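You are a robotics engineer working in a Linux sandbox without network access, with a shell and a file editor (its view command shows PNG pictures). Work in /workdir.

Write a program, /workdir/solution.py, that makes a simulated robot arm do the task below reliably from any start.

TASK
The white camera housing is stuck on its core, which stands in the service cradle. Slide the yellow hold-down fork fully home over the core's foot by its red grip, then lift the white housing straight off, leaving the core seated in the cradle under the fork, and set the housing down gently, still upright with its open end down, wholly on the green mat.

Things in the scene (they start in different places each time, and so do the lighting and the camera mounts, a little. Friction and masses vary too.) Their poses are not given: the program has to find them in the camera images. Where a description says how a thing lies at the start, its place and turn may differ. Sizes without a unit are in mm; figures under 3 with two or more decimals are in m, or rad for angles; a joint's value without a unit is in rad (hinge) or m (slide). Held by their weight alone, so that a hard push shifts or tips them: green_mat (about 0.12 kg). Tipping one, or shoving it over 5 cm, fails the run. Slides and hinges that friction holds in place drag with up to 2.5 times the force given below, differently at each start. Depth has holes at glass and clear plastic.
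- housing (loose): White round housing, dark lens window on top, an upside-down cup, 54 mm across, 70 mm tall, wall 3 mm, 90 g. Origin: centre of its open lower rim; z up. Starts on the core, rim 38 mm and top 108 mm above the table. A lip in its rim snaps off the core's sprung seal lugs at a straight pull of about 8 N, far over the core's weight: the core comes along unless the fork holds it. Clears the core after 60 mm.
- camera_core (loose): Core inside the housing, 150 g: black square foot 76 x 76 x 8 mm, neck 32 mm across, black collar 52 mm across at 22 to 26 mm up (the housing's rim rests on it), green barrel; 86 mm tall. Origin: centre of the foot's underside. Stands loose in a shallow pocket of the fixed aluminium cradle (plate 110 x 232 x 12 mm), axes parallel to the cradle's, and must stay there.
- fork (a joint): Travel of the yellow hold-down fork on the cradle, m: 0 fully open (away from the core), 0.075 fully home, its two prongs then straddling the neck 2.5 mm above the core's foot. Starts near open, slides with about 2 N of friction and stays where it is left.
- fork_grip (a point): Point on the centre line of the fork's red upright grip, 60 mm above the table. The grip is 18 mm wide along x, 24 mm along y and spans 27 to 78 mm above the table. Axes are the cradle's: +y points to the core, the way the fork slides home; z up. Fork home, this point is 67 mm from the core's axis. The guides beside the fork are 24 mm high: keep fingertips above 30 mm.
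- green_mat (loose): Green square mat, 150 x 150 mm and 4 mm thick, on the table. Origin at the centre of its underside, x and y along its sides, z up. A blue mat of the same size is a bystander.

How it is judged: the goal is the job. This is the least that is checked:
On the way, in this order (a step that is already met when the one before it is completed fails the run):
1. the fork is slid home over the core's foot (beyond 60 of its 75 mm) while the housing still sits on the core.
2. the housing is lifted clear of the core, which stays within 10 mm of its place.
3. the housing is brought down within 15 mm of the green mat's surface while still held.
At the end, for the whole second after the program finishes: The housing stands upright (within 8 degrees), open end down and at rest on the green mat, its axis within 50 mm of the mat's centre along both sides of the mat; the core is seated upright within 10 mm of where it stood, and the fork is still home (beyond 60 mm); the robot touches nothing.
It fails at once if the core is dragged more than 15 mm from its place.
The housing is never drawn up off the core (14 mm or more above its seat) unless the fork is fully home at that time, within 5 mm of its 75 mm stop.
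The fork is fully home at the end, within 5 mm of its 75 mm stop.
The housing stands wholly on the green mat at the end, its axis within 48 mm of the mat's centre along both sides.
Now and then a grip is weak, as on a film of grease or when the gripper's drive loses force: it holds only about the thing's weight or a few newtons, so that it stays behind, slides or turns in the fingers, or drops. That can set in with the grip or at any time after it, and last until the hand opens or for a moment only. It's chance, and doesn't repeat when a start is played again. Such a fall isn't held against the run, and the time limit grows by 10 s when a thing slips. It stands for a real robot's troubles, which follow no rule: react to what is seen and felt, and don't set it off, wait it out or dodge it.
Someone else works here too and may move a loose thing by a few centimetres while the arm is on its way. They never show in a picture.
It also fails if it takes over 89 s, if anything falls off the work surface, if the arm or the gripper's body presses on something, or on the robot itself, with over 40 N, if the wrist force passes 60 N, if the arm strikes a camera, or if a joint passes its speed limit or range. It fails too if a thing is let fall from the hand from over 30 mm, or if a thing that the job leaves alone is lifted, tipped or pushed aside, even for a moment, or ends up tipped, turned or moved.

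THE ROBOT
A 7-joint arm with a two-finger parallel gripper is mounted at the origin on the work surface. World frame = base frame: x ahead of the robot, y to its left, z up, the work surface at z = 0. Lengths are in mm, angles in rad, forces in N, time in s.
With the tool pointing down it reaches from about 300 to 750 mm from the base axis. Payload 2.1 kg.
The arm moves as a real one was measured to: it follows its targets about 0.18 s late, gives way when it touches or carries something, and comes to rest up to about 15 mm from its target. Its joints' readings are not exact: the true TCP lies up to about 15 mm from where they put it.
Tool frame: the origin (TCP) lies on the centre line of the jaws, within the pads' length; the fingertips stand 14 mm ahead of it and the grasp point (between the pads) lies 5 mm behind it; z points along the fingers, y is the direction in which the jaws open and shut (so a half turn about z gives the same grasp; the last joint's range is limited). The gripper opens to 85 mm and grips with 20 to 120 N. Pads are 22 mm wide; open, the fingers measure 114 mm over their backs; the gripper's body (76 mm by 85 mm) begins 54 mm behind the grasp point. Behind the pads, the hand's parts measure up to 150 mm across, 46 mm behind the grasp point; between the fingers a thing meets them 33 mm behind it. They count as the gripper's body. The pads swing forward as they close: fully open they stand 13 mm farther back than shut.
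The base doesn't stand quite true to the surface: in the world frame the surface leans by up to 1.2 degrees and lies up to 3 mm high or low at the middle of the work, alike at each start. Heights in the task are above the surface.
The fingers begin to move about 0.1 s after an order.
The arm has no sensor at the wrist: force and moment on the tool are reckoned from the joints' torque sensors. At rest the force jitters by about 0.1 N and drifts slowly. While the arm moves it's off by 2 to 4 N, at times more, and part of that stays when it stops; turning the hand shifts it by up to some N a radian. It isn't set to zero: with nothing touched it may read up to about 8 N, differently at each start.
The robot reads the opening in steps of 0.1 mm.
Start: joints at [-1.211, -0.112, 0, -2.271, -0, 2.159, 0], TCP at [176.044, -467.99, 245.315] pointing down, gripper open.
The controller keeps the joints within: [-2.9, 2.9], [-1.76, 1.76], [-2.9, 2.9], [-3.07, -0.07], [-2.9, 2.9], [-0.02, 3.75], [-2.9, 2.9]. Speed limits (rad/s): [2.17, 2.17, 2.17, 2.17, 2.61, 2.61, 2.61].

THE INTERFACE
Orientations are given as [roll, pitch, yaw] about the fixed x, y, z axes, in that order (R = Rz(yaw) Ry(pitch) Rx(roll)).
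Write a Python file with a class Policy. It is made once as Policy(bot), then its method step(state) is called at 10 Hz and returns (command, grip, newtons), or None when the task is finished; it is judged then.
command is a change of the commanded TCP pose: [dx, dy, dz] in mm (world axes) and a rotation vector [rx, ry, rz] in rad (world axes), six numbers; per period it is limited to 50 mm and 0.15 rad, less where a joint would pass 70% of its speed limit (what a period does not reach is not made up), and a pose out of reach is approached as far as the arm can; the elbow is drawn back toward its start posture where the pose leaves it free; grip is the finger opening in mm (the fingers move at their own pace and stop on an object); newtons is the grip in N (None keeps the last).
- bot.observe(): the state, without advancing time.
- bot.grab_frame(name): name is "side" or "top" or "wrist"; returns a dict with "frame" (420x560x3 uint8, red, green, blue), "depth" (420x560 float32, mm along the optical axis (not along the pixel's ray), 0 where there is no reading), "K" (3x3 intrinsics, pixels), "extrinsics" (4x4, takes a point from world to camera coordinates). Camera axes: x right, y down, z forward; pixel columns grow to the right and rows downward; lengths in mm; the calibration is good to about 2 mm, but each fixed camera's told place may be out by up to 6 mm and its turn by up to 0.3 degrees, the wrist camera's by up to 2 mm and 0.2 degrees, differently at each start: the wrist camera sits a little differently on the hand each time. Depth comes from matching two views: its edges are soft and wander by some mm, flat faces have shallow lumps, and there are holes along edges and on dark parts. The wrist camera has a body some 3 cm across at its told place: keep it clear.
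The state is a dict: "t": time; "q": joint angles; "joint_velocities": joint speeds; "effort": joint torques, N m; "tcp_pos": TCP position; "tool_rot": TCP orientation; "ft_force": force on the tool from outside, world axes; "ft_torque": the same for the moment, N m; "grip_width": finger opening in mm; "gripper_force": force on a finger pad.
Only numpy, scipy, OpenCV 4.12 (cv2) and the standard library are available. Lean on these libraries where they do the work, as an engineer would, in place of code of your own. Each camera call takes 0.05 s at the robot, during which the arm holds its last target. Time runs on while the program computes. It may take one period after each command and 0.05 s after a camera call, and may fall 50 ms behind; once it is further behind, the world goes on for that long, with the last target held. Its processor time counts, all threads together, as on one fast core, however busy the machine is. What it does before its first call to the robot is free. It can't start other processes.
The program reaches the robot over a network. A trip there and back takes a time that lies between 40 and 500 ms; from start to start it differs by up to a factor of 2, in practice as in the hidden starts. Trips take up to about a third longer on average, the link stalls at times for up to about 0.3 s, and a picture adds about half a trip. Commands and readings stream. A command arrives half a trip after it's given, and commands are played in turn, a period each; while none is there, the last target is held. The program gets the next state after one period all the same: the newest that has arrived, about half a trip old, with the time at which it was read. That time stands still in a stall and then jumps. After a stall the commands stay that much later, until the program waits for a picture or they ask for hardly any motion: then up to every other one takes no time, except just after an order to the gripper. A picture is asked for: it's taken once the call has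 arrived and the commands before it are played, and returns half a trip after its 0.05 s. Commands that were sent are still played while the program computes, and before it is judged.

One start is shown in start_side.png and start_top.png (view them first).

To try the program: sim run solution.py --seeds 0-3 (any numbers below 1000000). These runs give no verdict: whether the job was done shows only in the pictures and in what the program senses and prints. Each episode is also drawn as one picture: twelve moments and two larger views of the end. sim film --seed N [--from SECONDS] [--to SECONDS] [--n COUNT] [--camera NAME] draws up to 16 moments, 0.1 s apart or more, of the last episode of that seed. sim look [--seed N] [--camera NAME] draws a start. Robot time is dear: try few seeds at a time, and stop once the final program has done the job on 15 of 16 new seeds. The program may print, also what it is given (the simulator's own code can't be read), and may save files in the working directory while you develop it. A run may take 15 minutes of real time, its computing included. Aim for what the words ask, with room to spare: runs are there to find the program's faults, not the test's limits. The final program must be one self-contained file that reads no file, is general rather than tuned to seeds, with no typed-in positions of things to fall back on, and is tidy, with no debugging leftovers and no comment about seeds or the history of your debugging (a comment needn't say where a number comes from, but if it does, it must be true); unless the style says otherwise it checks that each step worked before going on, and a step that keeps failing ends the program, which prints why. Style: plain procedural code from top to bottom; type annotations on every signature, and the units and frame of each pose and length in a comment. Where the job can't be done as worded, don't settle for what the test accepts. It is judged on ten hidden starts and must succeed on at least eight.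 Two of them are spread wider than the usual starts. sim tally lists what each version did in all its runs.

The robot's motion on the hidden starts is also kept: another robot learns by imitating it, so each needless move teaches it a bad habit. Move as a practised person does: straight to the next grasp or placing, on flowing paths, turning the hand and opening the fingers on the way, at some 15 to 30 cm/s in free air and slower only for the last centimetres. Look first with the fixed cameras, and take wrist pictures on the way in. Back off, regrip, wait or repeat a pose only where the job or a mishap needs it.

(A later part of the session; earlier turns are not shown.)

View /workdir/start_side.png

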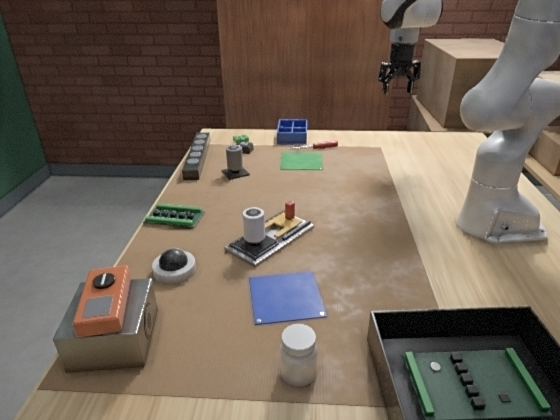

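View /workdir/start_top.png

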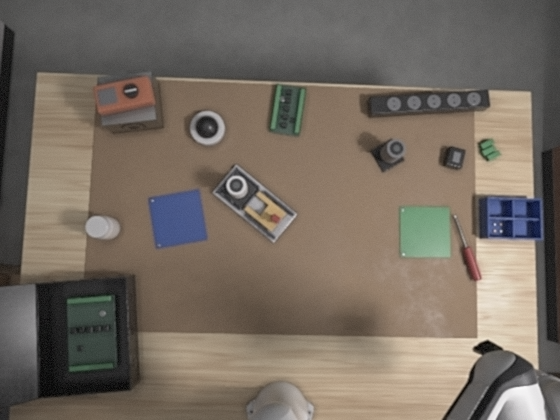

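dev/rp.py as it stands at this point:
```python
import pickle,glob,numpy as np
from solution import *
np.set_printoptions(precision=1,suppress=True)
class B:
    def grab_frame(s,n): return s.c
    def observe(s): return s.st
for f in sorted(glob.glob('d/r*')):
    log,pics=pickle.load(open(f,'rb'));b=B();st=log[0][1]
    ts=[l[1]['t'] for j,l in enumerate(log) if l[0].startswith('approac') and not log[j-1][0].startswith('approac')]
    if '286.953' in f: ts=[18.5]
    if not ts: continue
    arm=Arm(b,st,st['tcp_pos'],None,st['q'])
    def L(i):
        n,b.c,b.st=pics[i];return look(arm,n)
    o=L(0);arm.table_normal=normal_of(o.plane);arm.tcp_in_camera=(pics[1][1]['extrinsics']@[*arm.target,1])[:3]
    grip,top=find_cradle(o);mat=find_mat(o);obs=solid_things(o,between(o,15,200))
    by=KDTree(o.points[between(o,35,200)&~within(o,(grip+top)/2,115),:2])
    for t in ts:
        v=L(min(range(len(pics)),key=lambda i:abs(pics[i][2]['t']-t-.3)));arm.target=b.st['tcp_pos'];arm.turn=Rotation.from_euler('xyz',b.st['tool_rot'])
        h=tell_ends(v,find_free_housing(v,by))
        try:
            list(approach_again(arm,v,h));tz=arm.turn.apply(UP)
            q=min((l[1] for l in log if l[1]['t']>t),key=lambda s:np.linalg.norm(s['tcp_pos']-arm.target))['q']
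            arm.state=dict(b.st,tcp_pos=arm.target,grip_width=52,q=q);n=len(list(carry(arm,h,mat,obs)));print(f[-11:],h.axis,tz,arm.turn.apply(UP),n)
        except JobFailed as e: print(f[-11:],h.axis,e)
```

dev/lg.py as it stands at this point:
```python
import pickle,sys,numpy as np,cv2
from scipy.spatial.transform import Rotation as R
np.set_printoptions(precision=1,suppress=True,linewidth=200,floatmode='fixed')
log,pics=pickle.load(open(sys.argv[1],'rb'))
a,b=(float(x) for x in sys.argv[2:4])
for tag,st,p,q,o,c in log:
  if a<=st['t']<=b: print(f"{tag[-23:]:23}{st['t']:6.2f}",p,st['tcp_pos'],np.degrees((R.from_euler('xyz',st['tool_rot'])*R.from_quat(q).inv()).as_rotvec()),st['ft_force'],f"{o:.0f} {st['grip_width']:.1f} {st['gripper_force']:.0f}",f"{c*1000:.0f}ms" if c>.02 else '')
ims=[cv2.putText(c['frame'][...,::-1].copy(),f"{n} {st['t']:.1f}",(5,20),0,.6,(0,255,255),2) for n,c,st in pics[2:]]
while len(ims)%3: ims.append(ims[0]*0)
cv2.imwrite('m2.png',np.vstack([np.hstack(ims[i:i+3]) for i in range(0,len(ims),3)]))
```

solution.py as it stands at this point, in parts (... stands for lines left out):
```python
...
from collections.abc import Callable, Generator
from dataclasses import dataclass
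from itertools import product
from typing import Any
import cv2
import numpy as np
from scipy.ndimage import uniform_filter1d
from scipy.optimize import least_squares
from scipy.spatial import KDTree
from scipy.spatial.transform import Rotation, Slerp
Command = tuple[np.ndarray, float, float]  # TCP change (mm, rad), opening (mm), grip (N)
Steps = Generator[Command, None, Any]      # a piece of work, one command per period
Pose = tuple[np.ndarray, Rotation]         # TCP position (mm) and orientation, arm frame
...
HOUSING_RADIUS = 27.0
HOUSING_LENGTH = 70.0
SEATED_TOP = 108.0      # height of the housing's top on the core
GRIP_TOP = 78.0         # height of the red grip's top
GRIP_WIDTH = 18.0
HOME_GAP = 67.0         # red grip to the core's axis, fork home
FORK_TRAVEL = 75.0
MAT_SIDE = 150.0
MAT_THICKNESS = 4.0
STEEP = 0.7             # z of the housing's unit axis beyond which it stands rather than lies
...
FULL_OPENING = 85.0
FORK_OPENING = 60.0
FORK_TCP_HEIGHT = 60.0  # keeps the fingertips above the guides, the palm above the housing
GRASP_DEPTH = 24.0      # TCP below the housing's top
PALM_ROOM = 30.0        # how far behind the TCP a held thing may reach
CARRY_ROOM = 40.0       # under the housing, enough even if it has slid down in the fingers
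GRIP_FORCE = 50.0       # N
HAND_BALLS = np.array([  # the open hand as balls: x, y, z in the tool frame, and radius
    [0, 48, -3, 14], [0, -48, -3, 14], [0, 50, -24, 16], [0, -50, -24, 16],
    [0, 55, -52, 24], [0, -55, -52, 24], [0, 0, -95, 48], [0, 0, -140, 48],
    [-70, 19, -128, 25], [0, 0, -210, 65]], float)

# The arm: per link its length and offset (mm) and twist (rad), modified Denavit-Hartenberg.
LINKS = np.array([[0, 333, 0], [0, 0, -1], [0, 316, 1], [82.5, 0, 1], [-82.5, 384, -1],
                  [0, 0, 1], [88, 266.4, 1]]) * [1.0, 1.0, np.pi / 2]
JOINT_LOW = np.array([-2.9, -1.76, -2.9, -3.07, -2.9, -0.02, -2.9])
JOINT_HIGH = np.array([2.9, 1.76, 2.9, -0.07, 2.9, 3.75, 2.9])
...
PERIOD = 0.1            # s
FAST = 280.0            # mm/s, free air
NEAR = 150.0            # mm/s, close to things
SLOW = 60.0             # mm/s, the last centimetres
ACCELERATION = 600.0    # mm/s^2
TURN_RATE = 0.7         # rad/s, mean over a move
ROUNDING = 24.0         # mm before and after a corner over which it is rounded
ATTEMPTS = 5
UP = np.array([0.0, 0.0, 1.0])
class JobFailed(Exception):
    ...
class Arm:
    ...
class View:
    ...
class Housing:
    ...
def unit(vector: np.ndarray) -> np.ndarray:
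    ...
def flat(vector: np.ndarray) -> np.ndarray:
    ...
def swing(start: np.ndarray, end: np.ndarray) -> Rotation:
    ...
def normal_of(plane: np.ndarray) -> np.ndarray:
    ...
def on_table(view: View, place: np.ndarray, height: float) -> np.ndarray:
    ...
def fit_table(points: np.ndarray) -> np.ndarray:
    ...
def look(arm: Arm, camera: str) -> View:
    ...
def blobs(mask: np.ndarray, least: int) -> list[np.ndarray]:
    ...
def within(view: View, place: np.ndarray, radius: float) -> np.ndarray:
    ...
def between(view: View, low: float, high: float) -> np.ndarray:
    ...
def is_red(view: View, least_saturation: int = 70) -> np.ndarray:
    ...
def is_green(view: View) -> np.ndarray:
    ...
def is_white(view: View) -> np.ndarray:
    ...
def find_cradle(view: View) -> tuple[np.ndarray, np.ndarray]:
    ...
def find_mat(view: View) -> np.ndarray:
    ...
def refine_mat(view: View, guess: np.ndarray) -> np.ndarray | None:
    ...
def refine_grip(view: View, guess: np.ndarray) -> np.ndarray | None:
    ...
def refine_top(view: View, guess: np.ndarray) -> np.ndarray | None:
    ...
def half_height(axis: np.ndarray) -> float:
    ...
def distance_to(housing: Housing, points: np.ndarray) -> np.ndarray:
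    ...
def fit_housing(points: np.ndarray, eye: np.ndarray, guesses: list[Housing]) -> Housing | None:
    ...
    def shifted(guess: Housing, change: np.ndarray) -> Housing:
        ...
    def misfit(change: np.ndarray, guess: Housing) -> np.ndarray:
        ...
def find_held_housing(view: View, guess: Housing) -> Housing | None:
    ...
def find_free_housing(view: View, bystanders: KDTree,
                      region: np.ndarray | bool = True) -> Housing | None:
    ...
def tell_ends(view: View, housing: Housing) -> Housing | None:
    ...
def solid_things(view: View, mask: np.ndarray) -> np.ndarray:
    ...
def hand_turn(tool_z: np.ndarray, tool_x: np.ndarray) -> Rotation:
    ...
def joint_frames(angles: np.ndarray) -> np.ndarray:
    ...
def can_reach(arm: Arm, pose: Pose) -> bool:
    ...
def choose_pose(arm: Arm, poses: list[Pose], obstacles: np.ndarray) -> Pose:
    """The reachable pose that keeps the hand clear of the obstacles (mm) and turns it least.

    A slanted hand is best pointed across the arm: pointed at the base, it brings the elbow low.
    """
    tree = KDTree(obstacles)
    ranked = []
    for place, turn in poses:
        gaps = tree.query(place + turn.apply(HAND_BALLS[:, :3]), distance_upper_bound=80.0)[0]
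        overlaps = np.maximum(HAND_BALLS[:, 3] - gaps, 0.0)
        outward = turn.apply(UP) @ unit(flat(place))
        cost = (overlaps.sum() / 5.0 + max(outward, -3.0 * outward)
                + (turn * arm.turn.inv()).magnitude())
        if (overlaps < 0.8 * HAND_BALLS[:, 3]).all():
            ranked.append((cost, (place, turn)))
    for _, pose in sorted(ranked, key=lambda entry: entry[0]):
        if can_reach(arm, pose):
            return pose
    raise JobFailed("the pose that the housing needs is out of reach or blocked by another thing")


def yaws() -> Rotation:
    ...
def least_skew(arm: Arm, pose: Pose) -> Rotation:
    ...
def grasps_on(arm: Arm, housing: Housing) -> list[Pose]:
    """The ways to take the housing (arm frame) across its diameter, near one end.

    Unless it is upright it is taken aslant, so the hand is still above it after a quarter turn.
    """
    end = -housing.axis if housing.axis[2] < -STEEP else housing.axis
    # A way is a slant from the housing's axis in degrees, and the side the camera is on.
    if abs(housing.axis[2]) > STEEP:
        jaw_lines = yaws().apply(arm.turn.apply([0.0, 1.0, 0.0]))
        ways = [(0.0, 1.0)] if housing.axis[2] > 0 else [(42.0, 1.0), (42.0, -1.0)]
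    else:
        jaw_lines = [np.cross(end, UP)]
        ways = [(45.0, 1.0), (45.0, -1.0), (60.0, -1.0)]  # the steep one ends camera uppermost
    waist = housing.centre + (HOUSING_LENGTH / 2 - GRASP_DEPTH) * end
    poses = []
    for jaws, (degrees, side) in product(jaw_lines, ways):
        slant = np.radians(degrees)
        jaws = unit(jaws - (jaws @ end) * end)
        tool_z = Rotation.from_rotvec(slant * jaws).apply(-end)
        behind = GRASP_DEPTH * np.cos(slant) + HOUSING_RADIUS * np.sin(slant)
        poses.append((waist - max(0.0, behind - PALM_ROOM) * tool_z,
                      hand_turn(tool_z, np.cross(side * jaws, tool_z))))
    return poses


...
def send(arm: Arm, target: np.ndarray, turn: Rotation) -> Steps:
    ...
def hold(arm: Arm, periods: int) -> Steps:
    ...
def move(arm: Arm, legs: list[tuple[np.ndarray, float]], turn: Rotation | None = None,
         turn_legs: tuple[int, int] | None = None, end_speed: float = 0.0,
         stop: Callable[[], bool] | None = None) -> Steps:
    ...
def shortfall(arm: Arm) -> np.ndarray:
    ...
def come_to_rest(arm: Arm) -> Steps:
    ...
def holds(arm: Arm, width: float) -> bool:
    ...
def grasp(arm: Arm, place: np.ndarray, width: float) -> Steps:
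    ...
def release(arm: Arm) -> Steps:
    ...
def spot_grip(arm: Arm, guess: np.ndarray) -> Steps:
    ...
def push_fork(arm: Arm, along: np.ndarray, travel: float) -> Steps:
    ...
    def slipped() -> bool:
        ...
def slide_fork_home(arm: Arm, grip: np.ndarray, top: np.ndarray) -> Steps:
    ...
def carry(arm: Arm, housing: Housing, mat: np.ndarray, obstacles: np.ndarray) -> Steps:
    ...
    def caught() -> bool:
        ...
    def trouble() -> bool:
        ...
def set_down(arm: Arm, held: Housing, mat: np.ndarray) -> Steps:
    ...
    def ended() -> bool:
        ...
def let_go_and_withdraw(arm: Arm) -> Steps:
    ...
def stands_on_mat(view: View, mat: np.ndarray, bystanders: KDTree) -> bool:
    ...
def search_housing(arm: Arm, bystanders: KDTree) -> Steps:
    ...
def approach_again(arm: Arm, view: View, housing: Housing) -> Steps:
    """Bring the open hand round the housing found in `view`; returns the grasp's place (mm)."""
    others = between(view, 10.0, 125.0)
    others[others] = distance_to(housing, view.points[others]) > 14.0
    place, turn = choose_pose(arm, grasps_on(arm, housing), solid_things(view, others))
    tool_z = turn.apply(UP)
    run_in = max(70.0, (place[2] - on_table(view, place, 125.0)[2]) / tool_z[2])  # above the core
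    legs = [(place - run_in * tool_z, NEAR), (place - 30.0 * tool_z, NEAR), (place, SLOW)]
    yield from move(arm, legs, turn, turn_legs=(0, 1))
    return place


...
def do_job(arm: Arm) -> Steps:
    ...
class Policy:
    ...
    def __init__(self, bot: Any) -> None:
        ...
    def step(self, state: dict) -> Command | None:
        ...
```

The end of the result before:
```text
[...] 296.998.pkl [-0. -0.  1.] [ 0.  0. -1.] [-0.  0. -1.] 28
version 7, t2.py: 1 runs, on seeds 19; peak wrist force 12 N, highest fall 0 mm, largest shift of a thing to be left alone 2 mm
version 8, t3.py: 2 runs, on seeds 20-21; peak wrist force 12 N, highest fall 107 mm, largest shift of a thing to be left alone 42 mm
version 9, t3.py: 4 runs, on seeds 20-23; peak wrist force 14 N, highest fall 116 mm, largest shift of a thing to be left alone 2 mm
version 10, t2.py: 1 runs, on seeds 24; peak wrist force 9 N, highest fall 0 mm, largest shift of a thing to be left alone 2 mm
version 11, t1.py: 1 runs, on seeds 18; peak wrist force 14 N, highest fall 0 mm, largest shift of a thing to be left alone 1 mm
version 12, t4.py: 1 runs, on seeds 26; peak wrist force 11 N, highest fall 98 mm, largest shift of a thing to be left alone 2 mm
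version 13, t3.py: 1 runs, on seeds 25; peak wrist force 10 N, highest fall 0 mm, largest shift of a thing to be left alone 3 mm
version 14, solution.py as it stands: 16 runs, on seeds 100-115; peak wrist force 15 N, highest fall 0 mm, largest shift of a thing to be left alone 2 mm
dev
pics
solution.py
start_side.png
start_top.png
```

```bash
cd /workdir; sim tally | cut -c1-170; cd dev; cat > cl.py <<'E'
import pickle,glob,sys,numpy as np
sys.path.insert(0,'..')
from solution import *
np.set_printoptions(precision=0,suppress=True,linewidth=200)
class B:
    def grab_frame(s,n): return s.c
    def observe(s): return s.st
def load(k):
    log,pics=pickle.load(open(glob.glob(f'd/r*{k}*')[0],'rb'));b=B();st=log[0][1]
    arm=Arm(b,st,st['tcp_pos'],None,st['q'])
    def L(i):
        n,b.c,b.st=pics[i];return look(arm,n)
    o=L(0);arm.table_normal=normal_of(o.plane);arm.tcp_in_camera=(pics[1][1]['extrinsics']@[*arm.target,1])[:3]
    return log,pics,b,arm,L,o
log,pics,b,arm,L,o=load('738.986');obs=solid_things(o,between(o,15,200));T=KDTree(obs)
for l in log[160::4]:
    st=l[1];r=Rotation.from_euler('xyz',st['tool_rot']);d,i=T.query(st['tcp_pos']+r.apply(HAND_BALLS[:,:3]));g=d-HAND_BALLS[:,3]
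    print(f"{l[0][:12]:12}{st['t']:5.1f}",st['tcp_pos'],g,obs[i[g.argmin()]],st['ft_force'])
log,pics,b,arm,L,o=load('021.901');grip,top=find_cradle(o);by=KDTree(o.points[between(o,35,200)&~within(o,(grip+top)/2,115),:2])
v=L(5);arm.turn=Rotation.from_euler('xyz',b.st['tool_rot']);h=tell_ends(v,find_free_housing(v,by))
ot=between(v,10,125);ot[ot]=distance_to(h,v.points[ot])>14;T=KDTree(solid_things(v,ot))
for p,t in grasps_on(arm,h): print(p,t.apply(UP)*10,T.query(p+t.apply(HAND_BALLS[:,:3]))[0]-HAND_BALLS[:,3],can_reach(arm,(p,t)))
E
python3 cl.py
```

```text
versions 1-2: 8 runs
version 3, dev.py: 4 runs, on seeds 0-3; peak wrist force 0 N, highest fall 0 mm, largest shift of a thing to be left alone 0 mm
version 4, dev.py: 3 runs, on seeds 0-2; peak wrist force 12 N, highest fall 0 mm, largest shift of a thing to be left alone 2 mm
version 5, dev.py: 8 runs, on seeds 16-23; peak wrist force 14 N, highest fall 0 mm, largest shift of a thing to be left alone 2 mm
version 6, t1.py: 1 runs, on seeds 17; peak wrist force 10 N, highest fall 0 mm, largest shift of a thing to be left alone 1 mm
version 7, t2.py: 1 runs, on seeds 19; peak wrist force 12 N, highest fall 0 mm, largest shift of a thing to be left alone 2 mm
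version 8, t3.py: 2 runs, on seeds 20-21; peak wrist force 12 N, highest fall 107 mm, largest shift of a thing to be left alone 42 mm
version 9, t3.py: 4 runs, on seeds 20-23; peak wrist force 14 N, highest fall 116 mm, largest shift of a thing to be left alone 2 mm
version 10, t2.py: 1 runs, on seeds 24; peak wrist force 9 N, highest fall 0 mm, largest shift of a thing to be left alone 2 mm
version 11, t1.py: 1 runs, on seeds 18; peak wrist force 14 N, highest fall 0 mm, largest shift of a thing to be left alone 1 mm
version 12, t4.py: 1 runs, on seeds 26; peak wrist force 11 N, highest fall 98 mm, largest shift of a thing to be left alone 2 mm
version 13, t3.py: 1 runs, on seeds 25; peak wrist force 10 N, highest fall 0 mm, largest shift of a thing to be left alone 3 mm
version 14, solution.py as it stands: 16 runs, on seeds 100-115; peak wrist force 15 N, highest fall 0 mm, largest shift of a thing to be left alone 2 mm
grasp/hold   18.6 [ 619. -292.   36.] [143.  78. 149.  84. 153.  86. 111. 138. 125. 153.] [ 734. -252.   39.] [-0. -1.  0.]
carry/move   19.0 [ 628. -299.   38.] [137.  69. 143.  75. 148.  77. 104. 132. 131. 159.] [ 734. -252.   39.] [ 2. -0. -2.]
carry/move   19.4 [ 629. -299.   38.] [137.  69. 143.  75. 148.  77. 104. 132. 132. 160.] [ 734. -252.   39.] [ 2.  0. -1.]
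carry/move   19.8 [ 629. -300.   40.] [136.  68. 143.  74. 147.  76. 104. 132. 134. 162.] [ 734. -252.   39.] [ 0. -1. -4.]
carry/move   20.2 [ 635. -303.   69.] [135.  63. 140.  68. 146.  73. 108. 139. 154. 180.] [ 735. -255.   65.] [ 1. -1. -4.]
carry/move   20.6 [ 630. -311.   92.] [142.  69. 150.  78. 158.  84. 121. 155. 177. 197.] [ 735. -264.   86.] [ 1. -1. -2.]
carry/move   21.0 [ 611. -319.   91.] [146.  92. 160.  97. 172. 100. 132. 162. 200. 200.] [ 735. -264.   86.] [ 1. -1. -2.]
carry/move   21.4 [ 597. -332.  102.] [148. 116. 161. 117. 174. 116. 137. 162. 235. 195.] [ 735. -264.   86.] [-1. -2. -2.]
carry/move   21.8 [ 588. -347.  101.] [137. 141. 147. 136. 157. 127. 124. 139. 224. 161.] [ 740. -255.  102.] [-1. -3.  1.]
carry/move   22.2 [ 581. -365.   97.] [122. 167. 128. 155. 133. 138. 108. 108. 203. 116.] [ 740. -255.  102.] [ 1. -2.  1.]
carry/move   22.5 [ 576. -381.   93.] [109. 182. 112. 170. 113. 148.  99.  87. 183.  79.] [ 740. -255.  102.] [ 2. -3.  1.]
set_dow/move 23.5 [ 566. -412.   93.] [102. 165.  99. 178.  93. 171. 107.  84. 176.  51.] [ 740. -255.  102.] [ 3. -4.  1.]
set_dow/move 23.9 [ 566. -416.   87.] [ 98. 160.  93. 174.  86. 171. 105.  80. 171.  41.] [ 740. -255.  102.] [ 3. -3.  3.]
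set_dow      24.3 [ 566. -421.   62.] [ 85. 148.  76. 162.  63. 158.  94.  64. 151.  11.] [ 740. -255.  102.] [ 3. -3.  1.]
let_go_/rele 24.7 [ 569. -423.   59.] [ 81. 146.  72. 158.  59. 154.  90.  61. 146.   5.] [ 740. -255.  102.] [ 2. -2.  4.]
let_go_/move 25.1 [ 570. -424.   59.] [ 81. 146.  71. 157.  58. 153.  88.  61. 147.   5.] [ 740. -255.  102.] [ 1. -2.  5.]
let_go_/move 25.5 [ 572. -422.   58.] [ 78. 148.  68. 156.  56. 153.  89.  58. 143.   2.] [ 740. -255.  102.] [ 3. -4.  2.]
             25.9 [ 574. -417.   61.] [ 79. 154.  70. 158.  60. 155.  90.  55. 142.   2.] [ 740. -255.  102.] [ 3. -4.  2.]
[ 605. -113.   36.] [-7.  2. -7.] [-2. 19. -6. 17. -1. 15.  6. 49. 52. 93.] False
[ 605. -113.   36.] [-7.  2. -7.] [19. -2. 17. -6. 15. -1.  6. 49. 66. 93.] False
[ 603. -113.   36.] [-5.  1. -9.] [17. -1.  9. -2. 16. -3. 14. 41. 74. 85.] False
```

```bash
cd /workdir; python3 - <<'E'
s=open('solution.py').read()
def rep(a,b):
    global s
    assert s.count(a)==1,a
    s=s.replace(a,b)
rep("[-70, 19, -128, 25], [0, 0, -210, 65]], float)","[-70, 19, -128, 35], [0, 0, -210, 85], [0, 0, -280, 125]], float)")
rep("# the open hand as balls: x, y, z in the tool frame, and radius","# open hand, camera and wrist as balls: tool frame x, y, z; radius")
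rep("        ways = [(45.0, 1.0), (45.0, -1.0), (60.0, -1.0)]  # the steep one ends camera uppermost\n","        ways = list(product((45.0, 60.0), (1.0, -1.0)))\n")
rep("        gaps = tree.query(place + turn.apply(HAND_BALLS[:, :3]), distance_upper_bound=80.0)[0]\n","        gaps = tree.query(place + turn.apply(HAND_BALLS[:, :3]),\n                          distance_upper_bound=HAND_BALLS[:, 3].max())[0]\n")
open('solution.py','w').write(s)
E
awk 'length>100' solution.py; cd dev; PYTHONPATH=.. python3 rp.py; cd ..
mk(){ (cat solution.py dev/harness.txt; echo "MODE=$2"; cat dev/inj.txt) | sed 's#/workdir/d/#/workdir/dev/d/#' > $1; }
mk dev/t3.py "('drop',17)"; mk dev/t4.py "('drop',20)"; sim run dev/t3.py --seeds 20 & sim run dev/t4.py --seeds 27-28; wait; sim tally | tail -3
```

```text
seed 27: ran (30.55 s, 0.05 s of it while the program computed)
  peaks (forces smoothed over 0.04 s; joint_speed as a share of its limit): {'wrist_N': 9.27, 'joint_speed': 0.63}; upsets: ['green_mat was moved 32 mm at 2.1 s']
  printed:
    The housing is not seen standing on the mat: looking for it.
    Done: the housing stands on the green mat.
    /workdir/dev/d/r1799217923.474.pkl
seed 28: ran (20.11 s, 0.12 s of it while the program computed)
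  peaks (forces smoothed over 0.04 s; joint_speed as a share of its limit): {'wrist_N': 11.47, 'joint_speed': 0.34}
  printed:
    The housing is not seen standing on the mat: looking for it.
    Stopped: the pose that the housing needs is out of reach or blocked by another thing.
    /workdir/dev/d/r1799217885.191.pkl
seed 20: ran (31.36 s, 0.12 s of it while the program computed)
  peaks (forces smoothed over 0.04 s; joint_speed as a share of its limit): {'wrist_N': 11.67, 'joint_speed': 0.66}; upsets: ['green_mat was moved 26 mm at 13.7 s']
  printed:
    The housing is not seen standing on the mat: looking for it.
    Done: the housing stands on the green mat.
    /workdir/dev/d/r1799217925.986.pkl
seed 27 drawn, picture: /workdir/pics/film_54_27.png
seed 28 drawn, picture: /workdir/pics/film_54_28.png
2 run
seed 20 drawn, picture: /workdir/pics/film_52_20.png
1 run
version 15, dev/t4.py: 2 runs, on seeds 27-28; peak wrist force 12 N, highest fall 131 mm, largest shift of a thing to be left alone 2 mm
version 16, dev/t3.py: 1 runs, on seeds 20; peak wrist force 12 N, highest fall 104 mm, largest shift of a thing to be left alone 2 mm
The program as it stands hasn't run.
Traceback (most recent call last):
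  File "/workdir/dev/rp.py", line 2, in <module>
    from solution import *
  File "/workdir/solution.py", line 15, in <module>
    import cv2
ModuleNotFoundError: No module named 'cv2'
```

```bash
cd /workdir/dev; PYTHONPATH=$PYTHONPATH:.. python3 rp.py; python3 lg.py d/r1799217885.191.pkl 0 0
```

View /workdir/pics/film_54_28.png

```text
657.891.pkl [-0. -0.  1.] [ 0.  0. -1.] [ 0.  0. -1.] 27
738.986.pkl [-0.9  0.5  0. ] [ 0.4 -0.2 -0.9] [ 0.6  0.6 -0.5] 41
966.079.pkl [-0.5  0.8  0. ] [ 0.3 -0.4 -0.9] [-0.5  0.7 -0.5] 32
008.455.pkl [-0. -0.  1.] [ 0.  0. -1.] [-0.  0. -1.] 33
010.416.pkl [-0.  0. -1.] [-0.1 -0.6 -0.8] [-0.2  0.7 -0.7] 30
010.416.pkl [-0.3  1.   0. ] [ 0.2 -0.7 -0.7] [-0.2  0.7 -0.7] 30
021.901.pkl [ 1.  -0.3 -0. ] [-0.5  0.1 -0.9] [ 0.6  0.6 -0.5] 35
021.901.pkl [ 0. -0.  1.] [-0.  0. -1.] [ 0.  0. -1.] 10
286.953.pkl [ 0.9 -0.4 -0. ] [-0.7  0.3 -0.7] [ 0.4 -0.6 -0.7] 36
296.998.pkl [-0. -0.  1.] [ 0.  0. -1.] [-0.  0. -1.] 28
923.474.pkl [-0.9  0.5  0. ] [ 0.4 -0.2 -0.9] [ 0.6  0.6 -0.5] 42
925.986.pkl [ 1.  -0.3 -0. ] [-0.5  0.1 -0.9] [ 0.6  0.6 -0.5] 35
slide_f/move             0.00 [ 178.5 -466.5  245.8] [ 176.2 -468.3  246.2] [-0.0 -0.0  0.1] [-2.2  1.0  3.3] 60 85.3 0 159ms
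```

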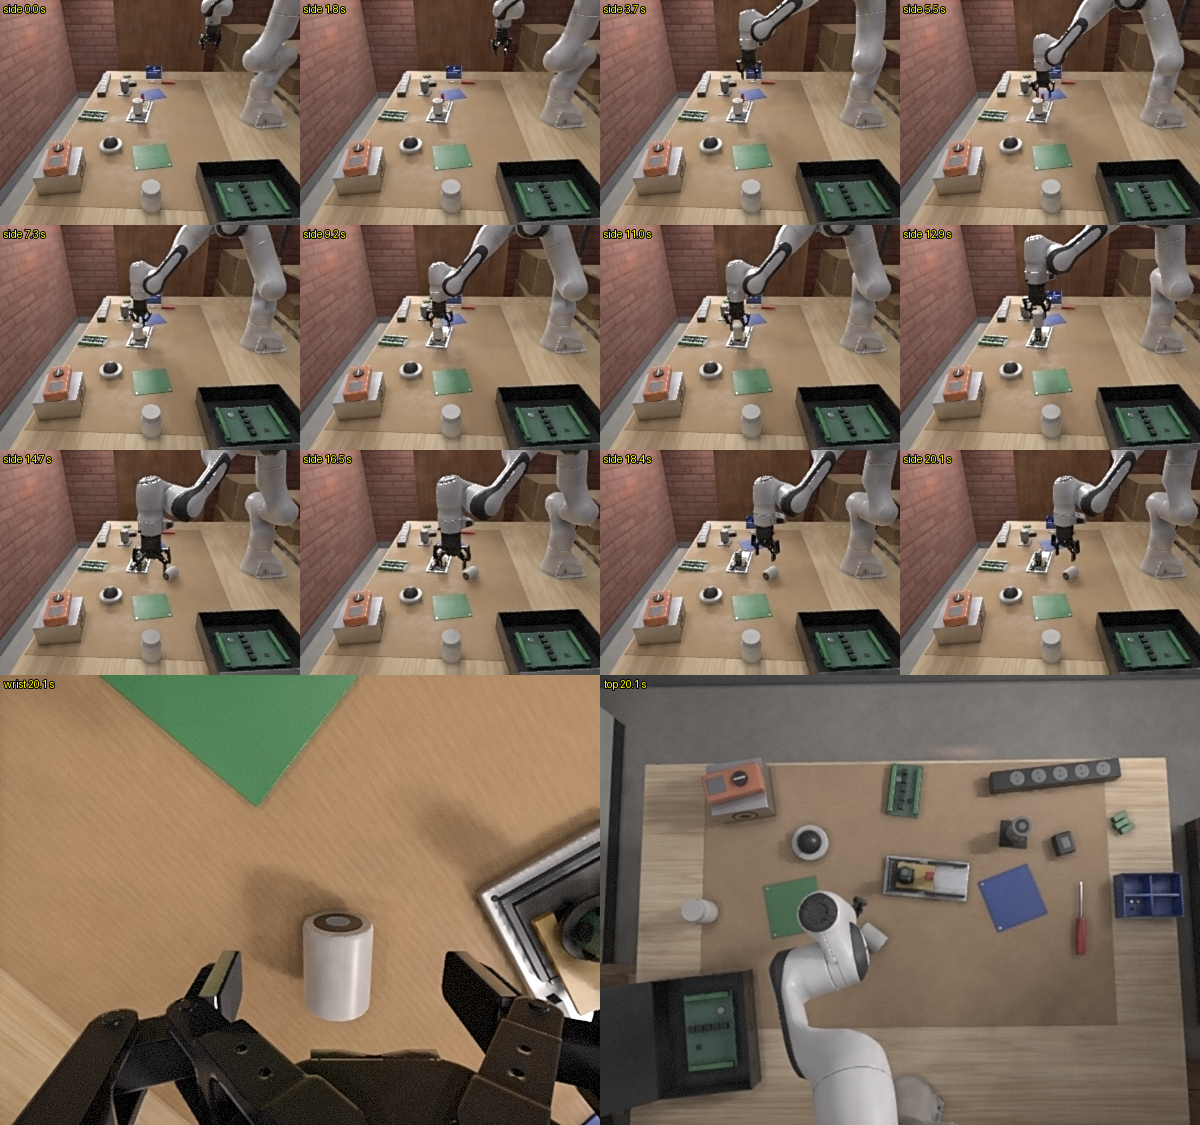

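```bash
cd /workdir; python3 - <<'E'
s=open('solution.py').read()
a='''    place, turn = choose_pose(arm, grasps_on(arm, housing), solid_things(view, others))
'''
assert a in s
s=s.replace(a,'''    grasps, obstacles = grasps_on(arm, housing), solid_things(view, others)
    try:
        place, turn = choose_pose(arm, grasps, obstacles)
    except JobFailed:
        # The last joint may be wound too far one way: bring it to mid-range and choose again.
        yield from move(arm, [(arm.target + 20.0 * UP, NEAR)], hand_turn(-UP, flat(arm.target)))
        yield from come_to_rest(arm)
        place, turn = choose_pose(arm, grasps, obstacles)
''')
open('solution.py','w').write(s)
E
awk 'length>100' solution.py
mk(){ (cat solution.py dev/harness.txt; echo "MODE=$2"; cat dev/inj.txt) | sed 's#/workdir/d/#/workdir/dev/d/#' > $1; }
mk dev/t4.py "('drop',20)"; sim run dev/t4.py --seeds 28-30; sim tally | tail -2
```

```text
seed 28: ran (36.61 s, 0.13 s of it while the program computed)
  peaks (forces smoothed over 0.04 s; joint_speed as a share of its limit): {'wrist_N': 11.47, 'joint_speed': 0.51}
  printed:
    The housing is not seen standing on the mat: looking for it.
    Done: the housing stands on the green mat.
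    /workdir/dev/d/r1799218081.342.pkl
seed 29: ran (30.91 s, 0.12 s of it while the program computed)
  peaks (forces smoothed over 0.04 s; joint_speed as a share of its limit): {'wrist_N': 11.36, 'joint_speed': 0.51}
  printed:
    The housing is not seen standing on the mat: looking for it.
    Done: the housing stands on the green mat.
    /workdir/dev/d/r1799218069.947.pkl
seed 30: ran (29.98 s, 0.12 s of it while the program computed)
  peaks (forces smoothed over 0.04 s; joint_speed as a share of its limit): {'wrist_N': 11.25, 'joint_speed': 0.54}
  printed:
    The housing is not seen standing on the mat: looking for it.
    Done: the housing stands on the green mat.
    /workdir/dev/d/r1799218069.815.pkl
seed 28 drawn, picture: /workdir/pics/film_57_28.png
seed 29 drawn, picture: /workdir/pics/film_57_29.png
seed 30 drawn, picture: /workdir/pics/film_57_30.png
3 run
version 17, dev/t4.py: 3 runs, on seeds 28-30; peak wrist force 12 N, highest fall 128 mm, largest shift of a thing to be left alone 2 mm
The program as it stands hasn't run.
```

```bash
cd /workdir; (sim run solution.py --seeds 200-207; sim run solution.py --seeds 208-215) | grep -v -e drawn -e printed; sim tally | tail -1; python3 -c "
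import cv2,glob,numpy as np
ims=[cv2.resize(cv2.imread(glob.glob(f'pics/film_*_{s}.png')[0])[675:],(800,300),interpolation=cv2.INTER_AREA) for s in range(200,216)]
cv2.imwrite('dev/a.png',np.vstack([np.hstack(ims[i:i+2]) for i in range(0,16,2)]))"
```

View /workdir/dev/a.png

```text
seed 200: ran (18.49 s)
  peaks (forces smoothed over 0.04 s; joint_speed as a share of its limit): {'wrist_N': 7.25, 'joint_speed': 0.4}
    Done: the housing stands on the green mat.
seed 201: ran (18.37 s)
  peaks (forces smoothed over 0.04 s; joint_speed as a share of its limit): {'wrist_N': 11.75, 'joint_speed': 0.29}
    Done: the housing stands on the green mat.
seed 202: ran (17.88 s, 0.09 s of it while the program computed)
  peaks (forces smoothed over 0.04 s; joint_speed as a share of its limit): {'wrist_N': 10.97, 'joint_speed': 0.39}
    Done: the housing stands on the green mat.
seed 203: ran (18.75 s)
  peaks (forces smoothed over 0.04 s; joint_speed as a share of its limit): {'wrist_N': 12.29, 'joint_speed': 0.38}; upsets: ['green_mat was moved 23 mm at 3.0 s']
    Done: the housing stands on the green mat.
seed 204: ran (19.76 s, 0.09 s of it while the program computed)
  peaks (forces smoothed over 0.04 s; joint_speed as a share of its limit): {'wrist_N': 13.2, 'joint_speed': 0.29}
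    Done: the housing stands on the green mat.
seed 205: ran (18.28 s, 0.07 s of it while the program computed)
  peaks (forces smoothed over 0.04 s; joint_speed as a share of its limit): {'wrist_N': 7.59, 'joint_speed': 0.36}; upsets: ['green_mat was moved 21 mm at 2.7 s']
    Done: the housing stands on the green mat.
seed 206: ran (19.47 s, 0.08 s of it while the program computed)
  peaks (forces smoothed over 0.04 s; joint_speed as a share of its limit): {'wrist_N': 9.58, 'joint_speed': 0.39}; upsets: ['green_mat was moved 22 mm at 13.8 s']
    Done: the housing stands on the green mat.
seed 207: ran (17.13 s, 0.06 s of it while the program computed)
  peaks (forces smoothed over 0.04 s; joint_speed as a share of its limit): {'wrist_N': 9.71, 'joint_speed': 0.42}; upsets: ['green_mat was moved 16 mm at 2.2 s']
    Done: the housing stands on the green mat.
8 run
seed 208: ran (24.07 s, 0.12 s of it while the program computed)
  peaks (forces smoothed over 0.04 s; joint_speed as a share of its limit): {'wrist_N': 11.57, 'joint_speed': 0.28}
    The housing is not seen standing on the mat: looking for it.
    Done: the housing stands on the green mat.
seed 209: ran (18.78 s, 0.05 s of it while the program computed)
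  peaks (forces smoothed over 0.04 s; joint_speed as a share of its limit): {'wrist_N': 12.67, 'joint_speed': 0.46}
    Done: the housing stands on the green mat.
seed 210: ran (24.5 s, 0.1 s of it while the program computed)
  peaks (forces smoothed over 0.04 s; joint_speed as a share of its limit): {'wrist_N': 9.61, 'joint_speed': 0.31}; upsets: ['green_mat was moved 23 mm at 19.0 s']
    The housing is not seen standing on the mat: looking for it.
    Done: the housing stands on the green mat.
seed 211: ran (18.26 s)
  peaks (forces smoothed over 0.04 s; joint_speed as a share of its limit): {'wrist_N': 11.84, 'joint_speed': 0.32}; upsets: ['green_mat was moved 22 mm at 12.6 s']
    Done: the housing stands on the green mat.
seed 212: ran (18.61 s, 0.06 s of it while the program computed)
  peaks (forces smoothed over 0.04 s; joint_speed as a share of its limit): {'wrist_N': 12.33, 'joint_speed': 0.33}
    Done: the housing stands on the green mat.
seed 213: ran (18.42 s, 0.05 s of it while the program computed)
  peaks (forces smoothed over 0.04 s; joint_speed as a share of its limit): {'wrist_N': 11.94, 'joint_speed': 0.28}
    Done: the housing stands on the green mat.
seed 214: ran (25.99 s, 0.11 s of it while the program computed)
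  peaks (forces smoothed over 0.04 s; joint_speed as a share of its limit): {'wrist_N': 10.07, 'joint_speed': 0.23}; upsets: ['green_mat was moved 24 mm at 2.6 s']
    The housing is not seen standing on the mat: looking for it.
    Done: the housing stands on the green mat.
seed 215: ran (28.22 s, 0.16 s of it while the program computed)
  peaks (forces smoothed over 0.04 s; joint_speed as a share of its limit): {'wrist_N': 11.97, 'joint_speed': 0.29}; upsets: ['green_mat was moved 25 mm at 22.5 s']
    The housing is not seen standing on the mat: looking for it.
    The housing is not seen standing on the mat: looking for it.
    Done: the housing stands on the green mat.
8 run
version 18, solution.py as it stands: 16 runs, on seeds 200-215; peak wrist force 13 N, highest fall 0 mm, largest shift of a thing to be left alone 2 mm
```

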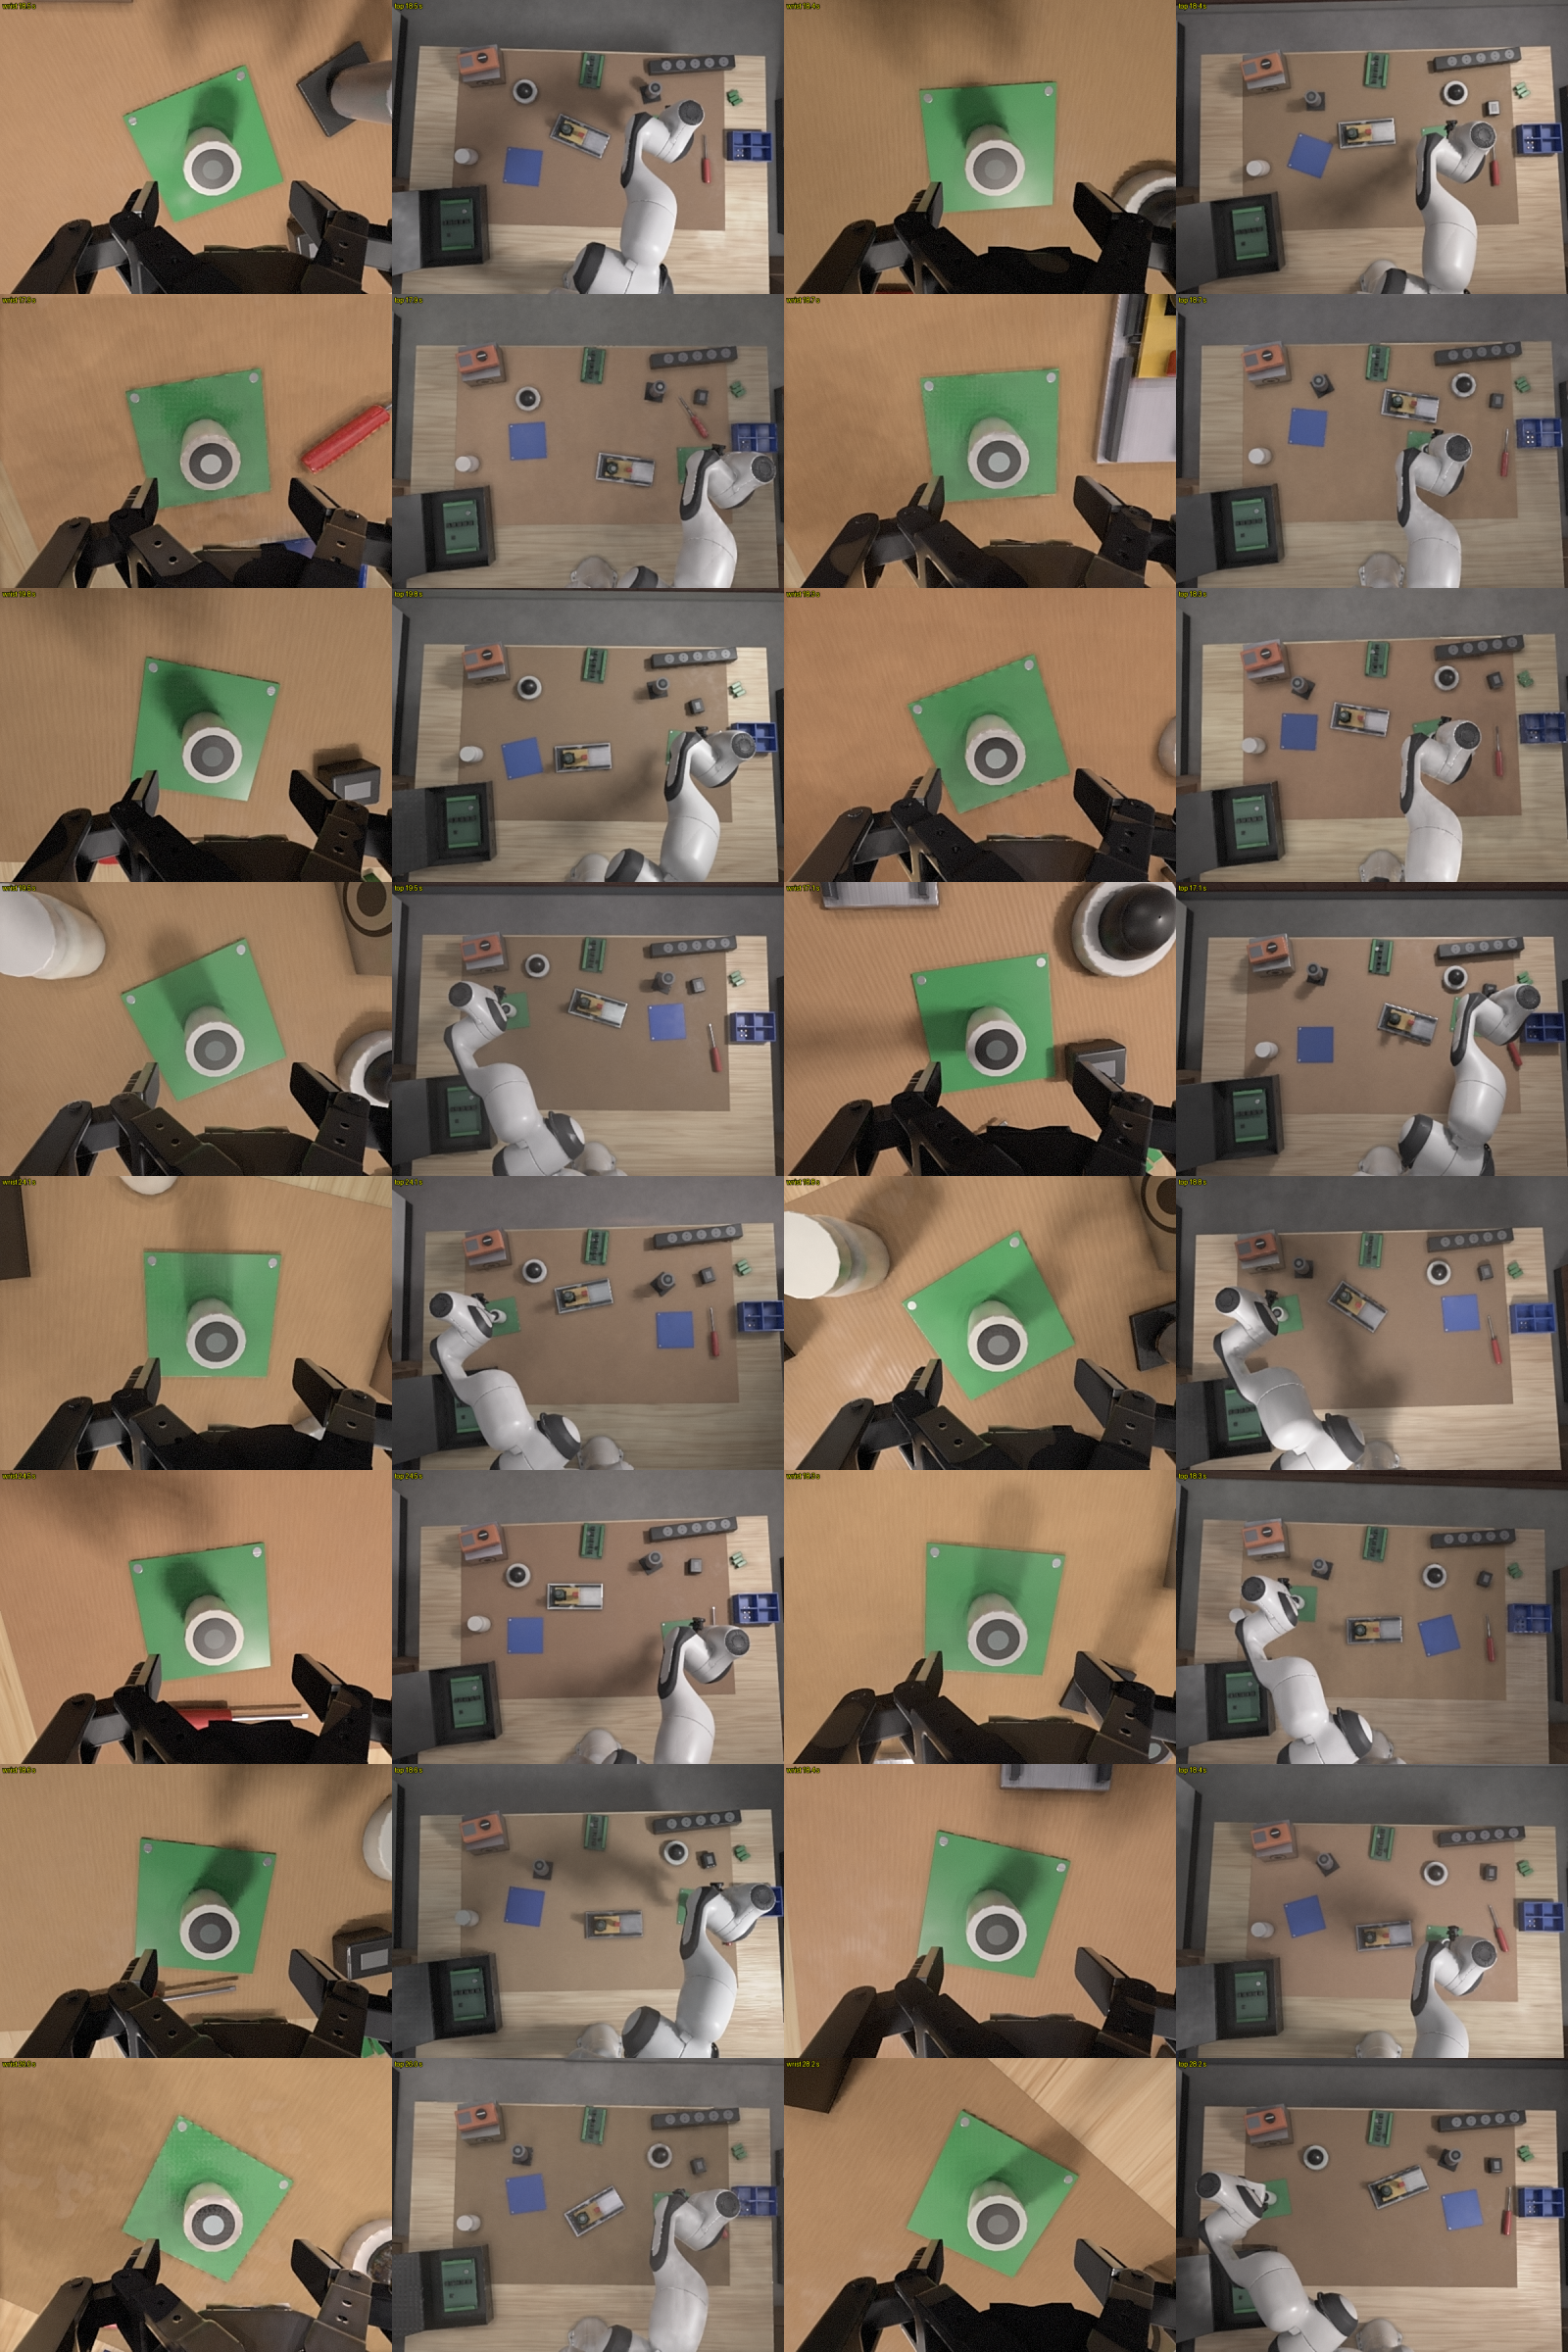

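```bash
cd /workdir; for s in 208 210 214 215; do sim film --seed $s --from 9.5 --to $([ $s = 215 ] && echo 20 || echo 15) --n $([ $s = 215 ] && echo 16 || echo 12) --camera wrist; done | awk '{print $NF}' > dev/f.txt; cat dev/f.txt; python3 -c "
import cv2,numpy as np
ims=[cv2.imread(f.strip()) for f in open('dev/f.txt')];ims=[cv2.resize(i,(1000,i.shape[0]*1000//i.shape[1])) for i in ims]
H=max(i.shape[0] for i in ims);ims=[np.pad(i,((0,H-i.shape[0]),(0,8),(0,0))) for i in ims]
cv2.imwrite('dev/a.png',np.vstack([np.hstack(ims[:2]),np.hstack(ims[2:])]))"
```

View /workdir/dev/a.png

```text
/workdir/pics/part_0_208.png
/workdir/pics/part_1_210.png
/workdir/pics/part_2_214.png
/workdir/pics/part_3_215.png
```

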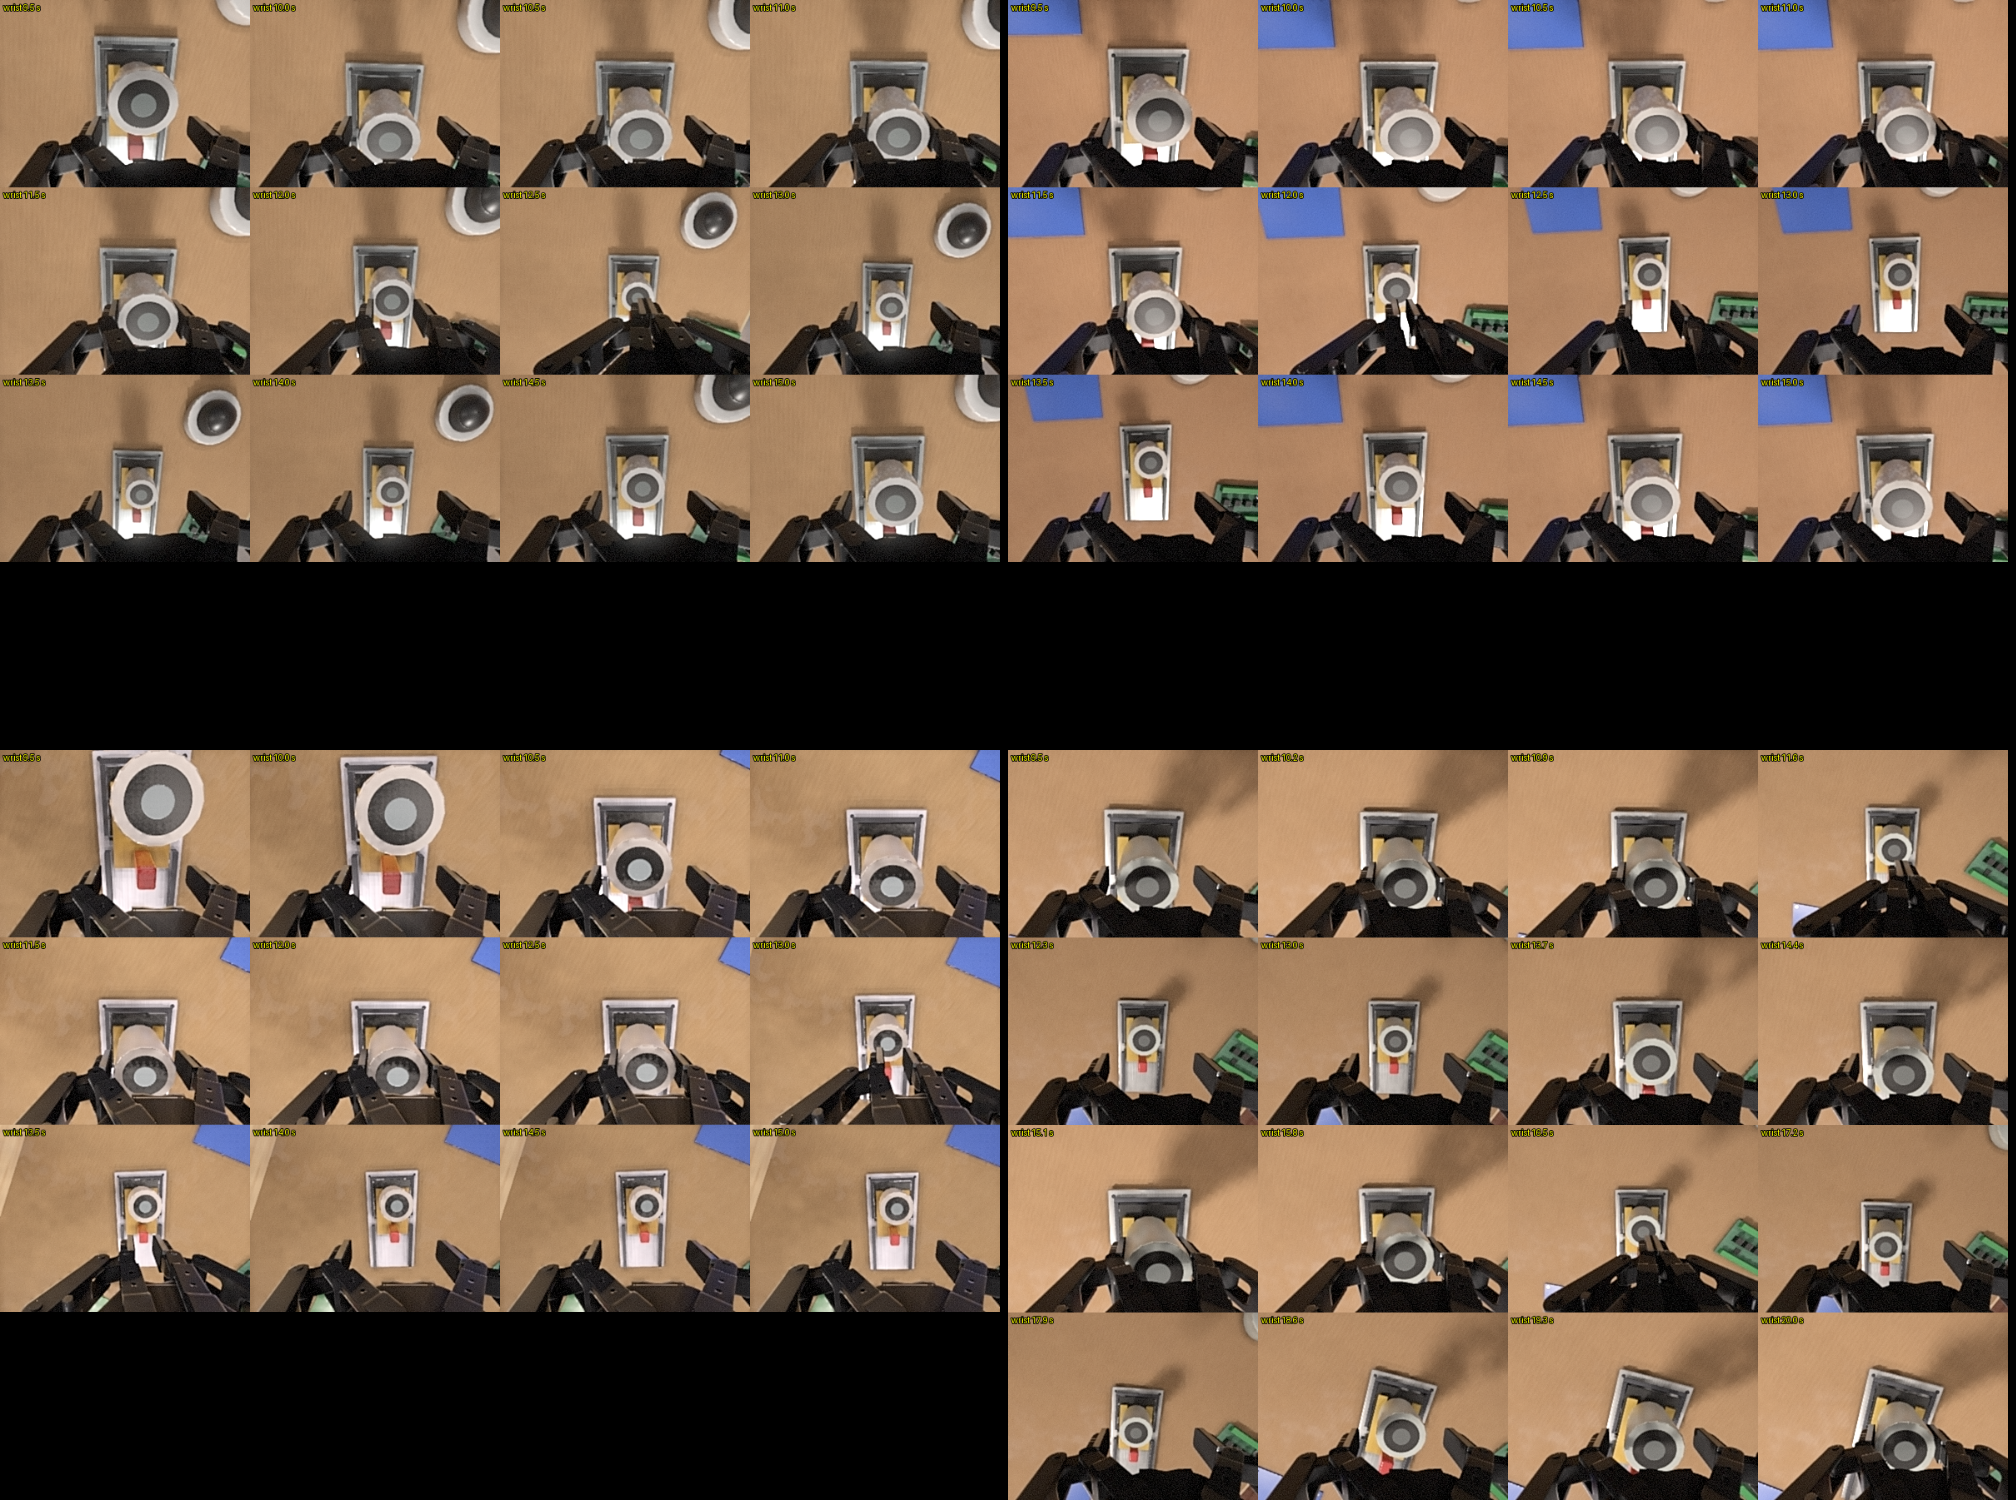

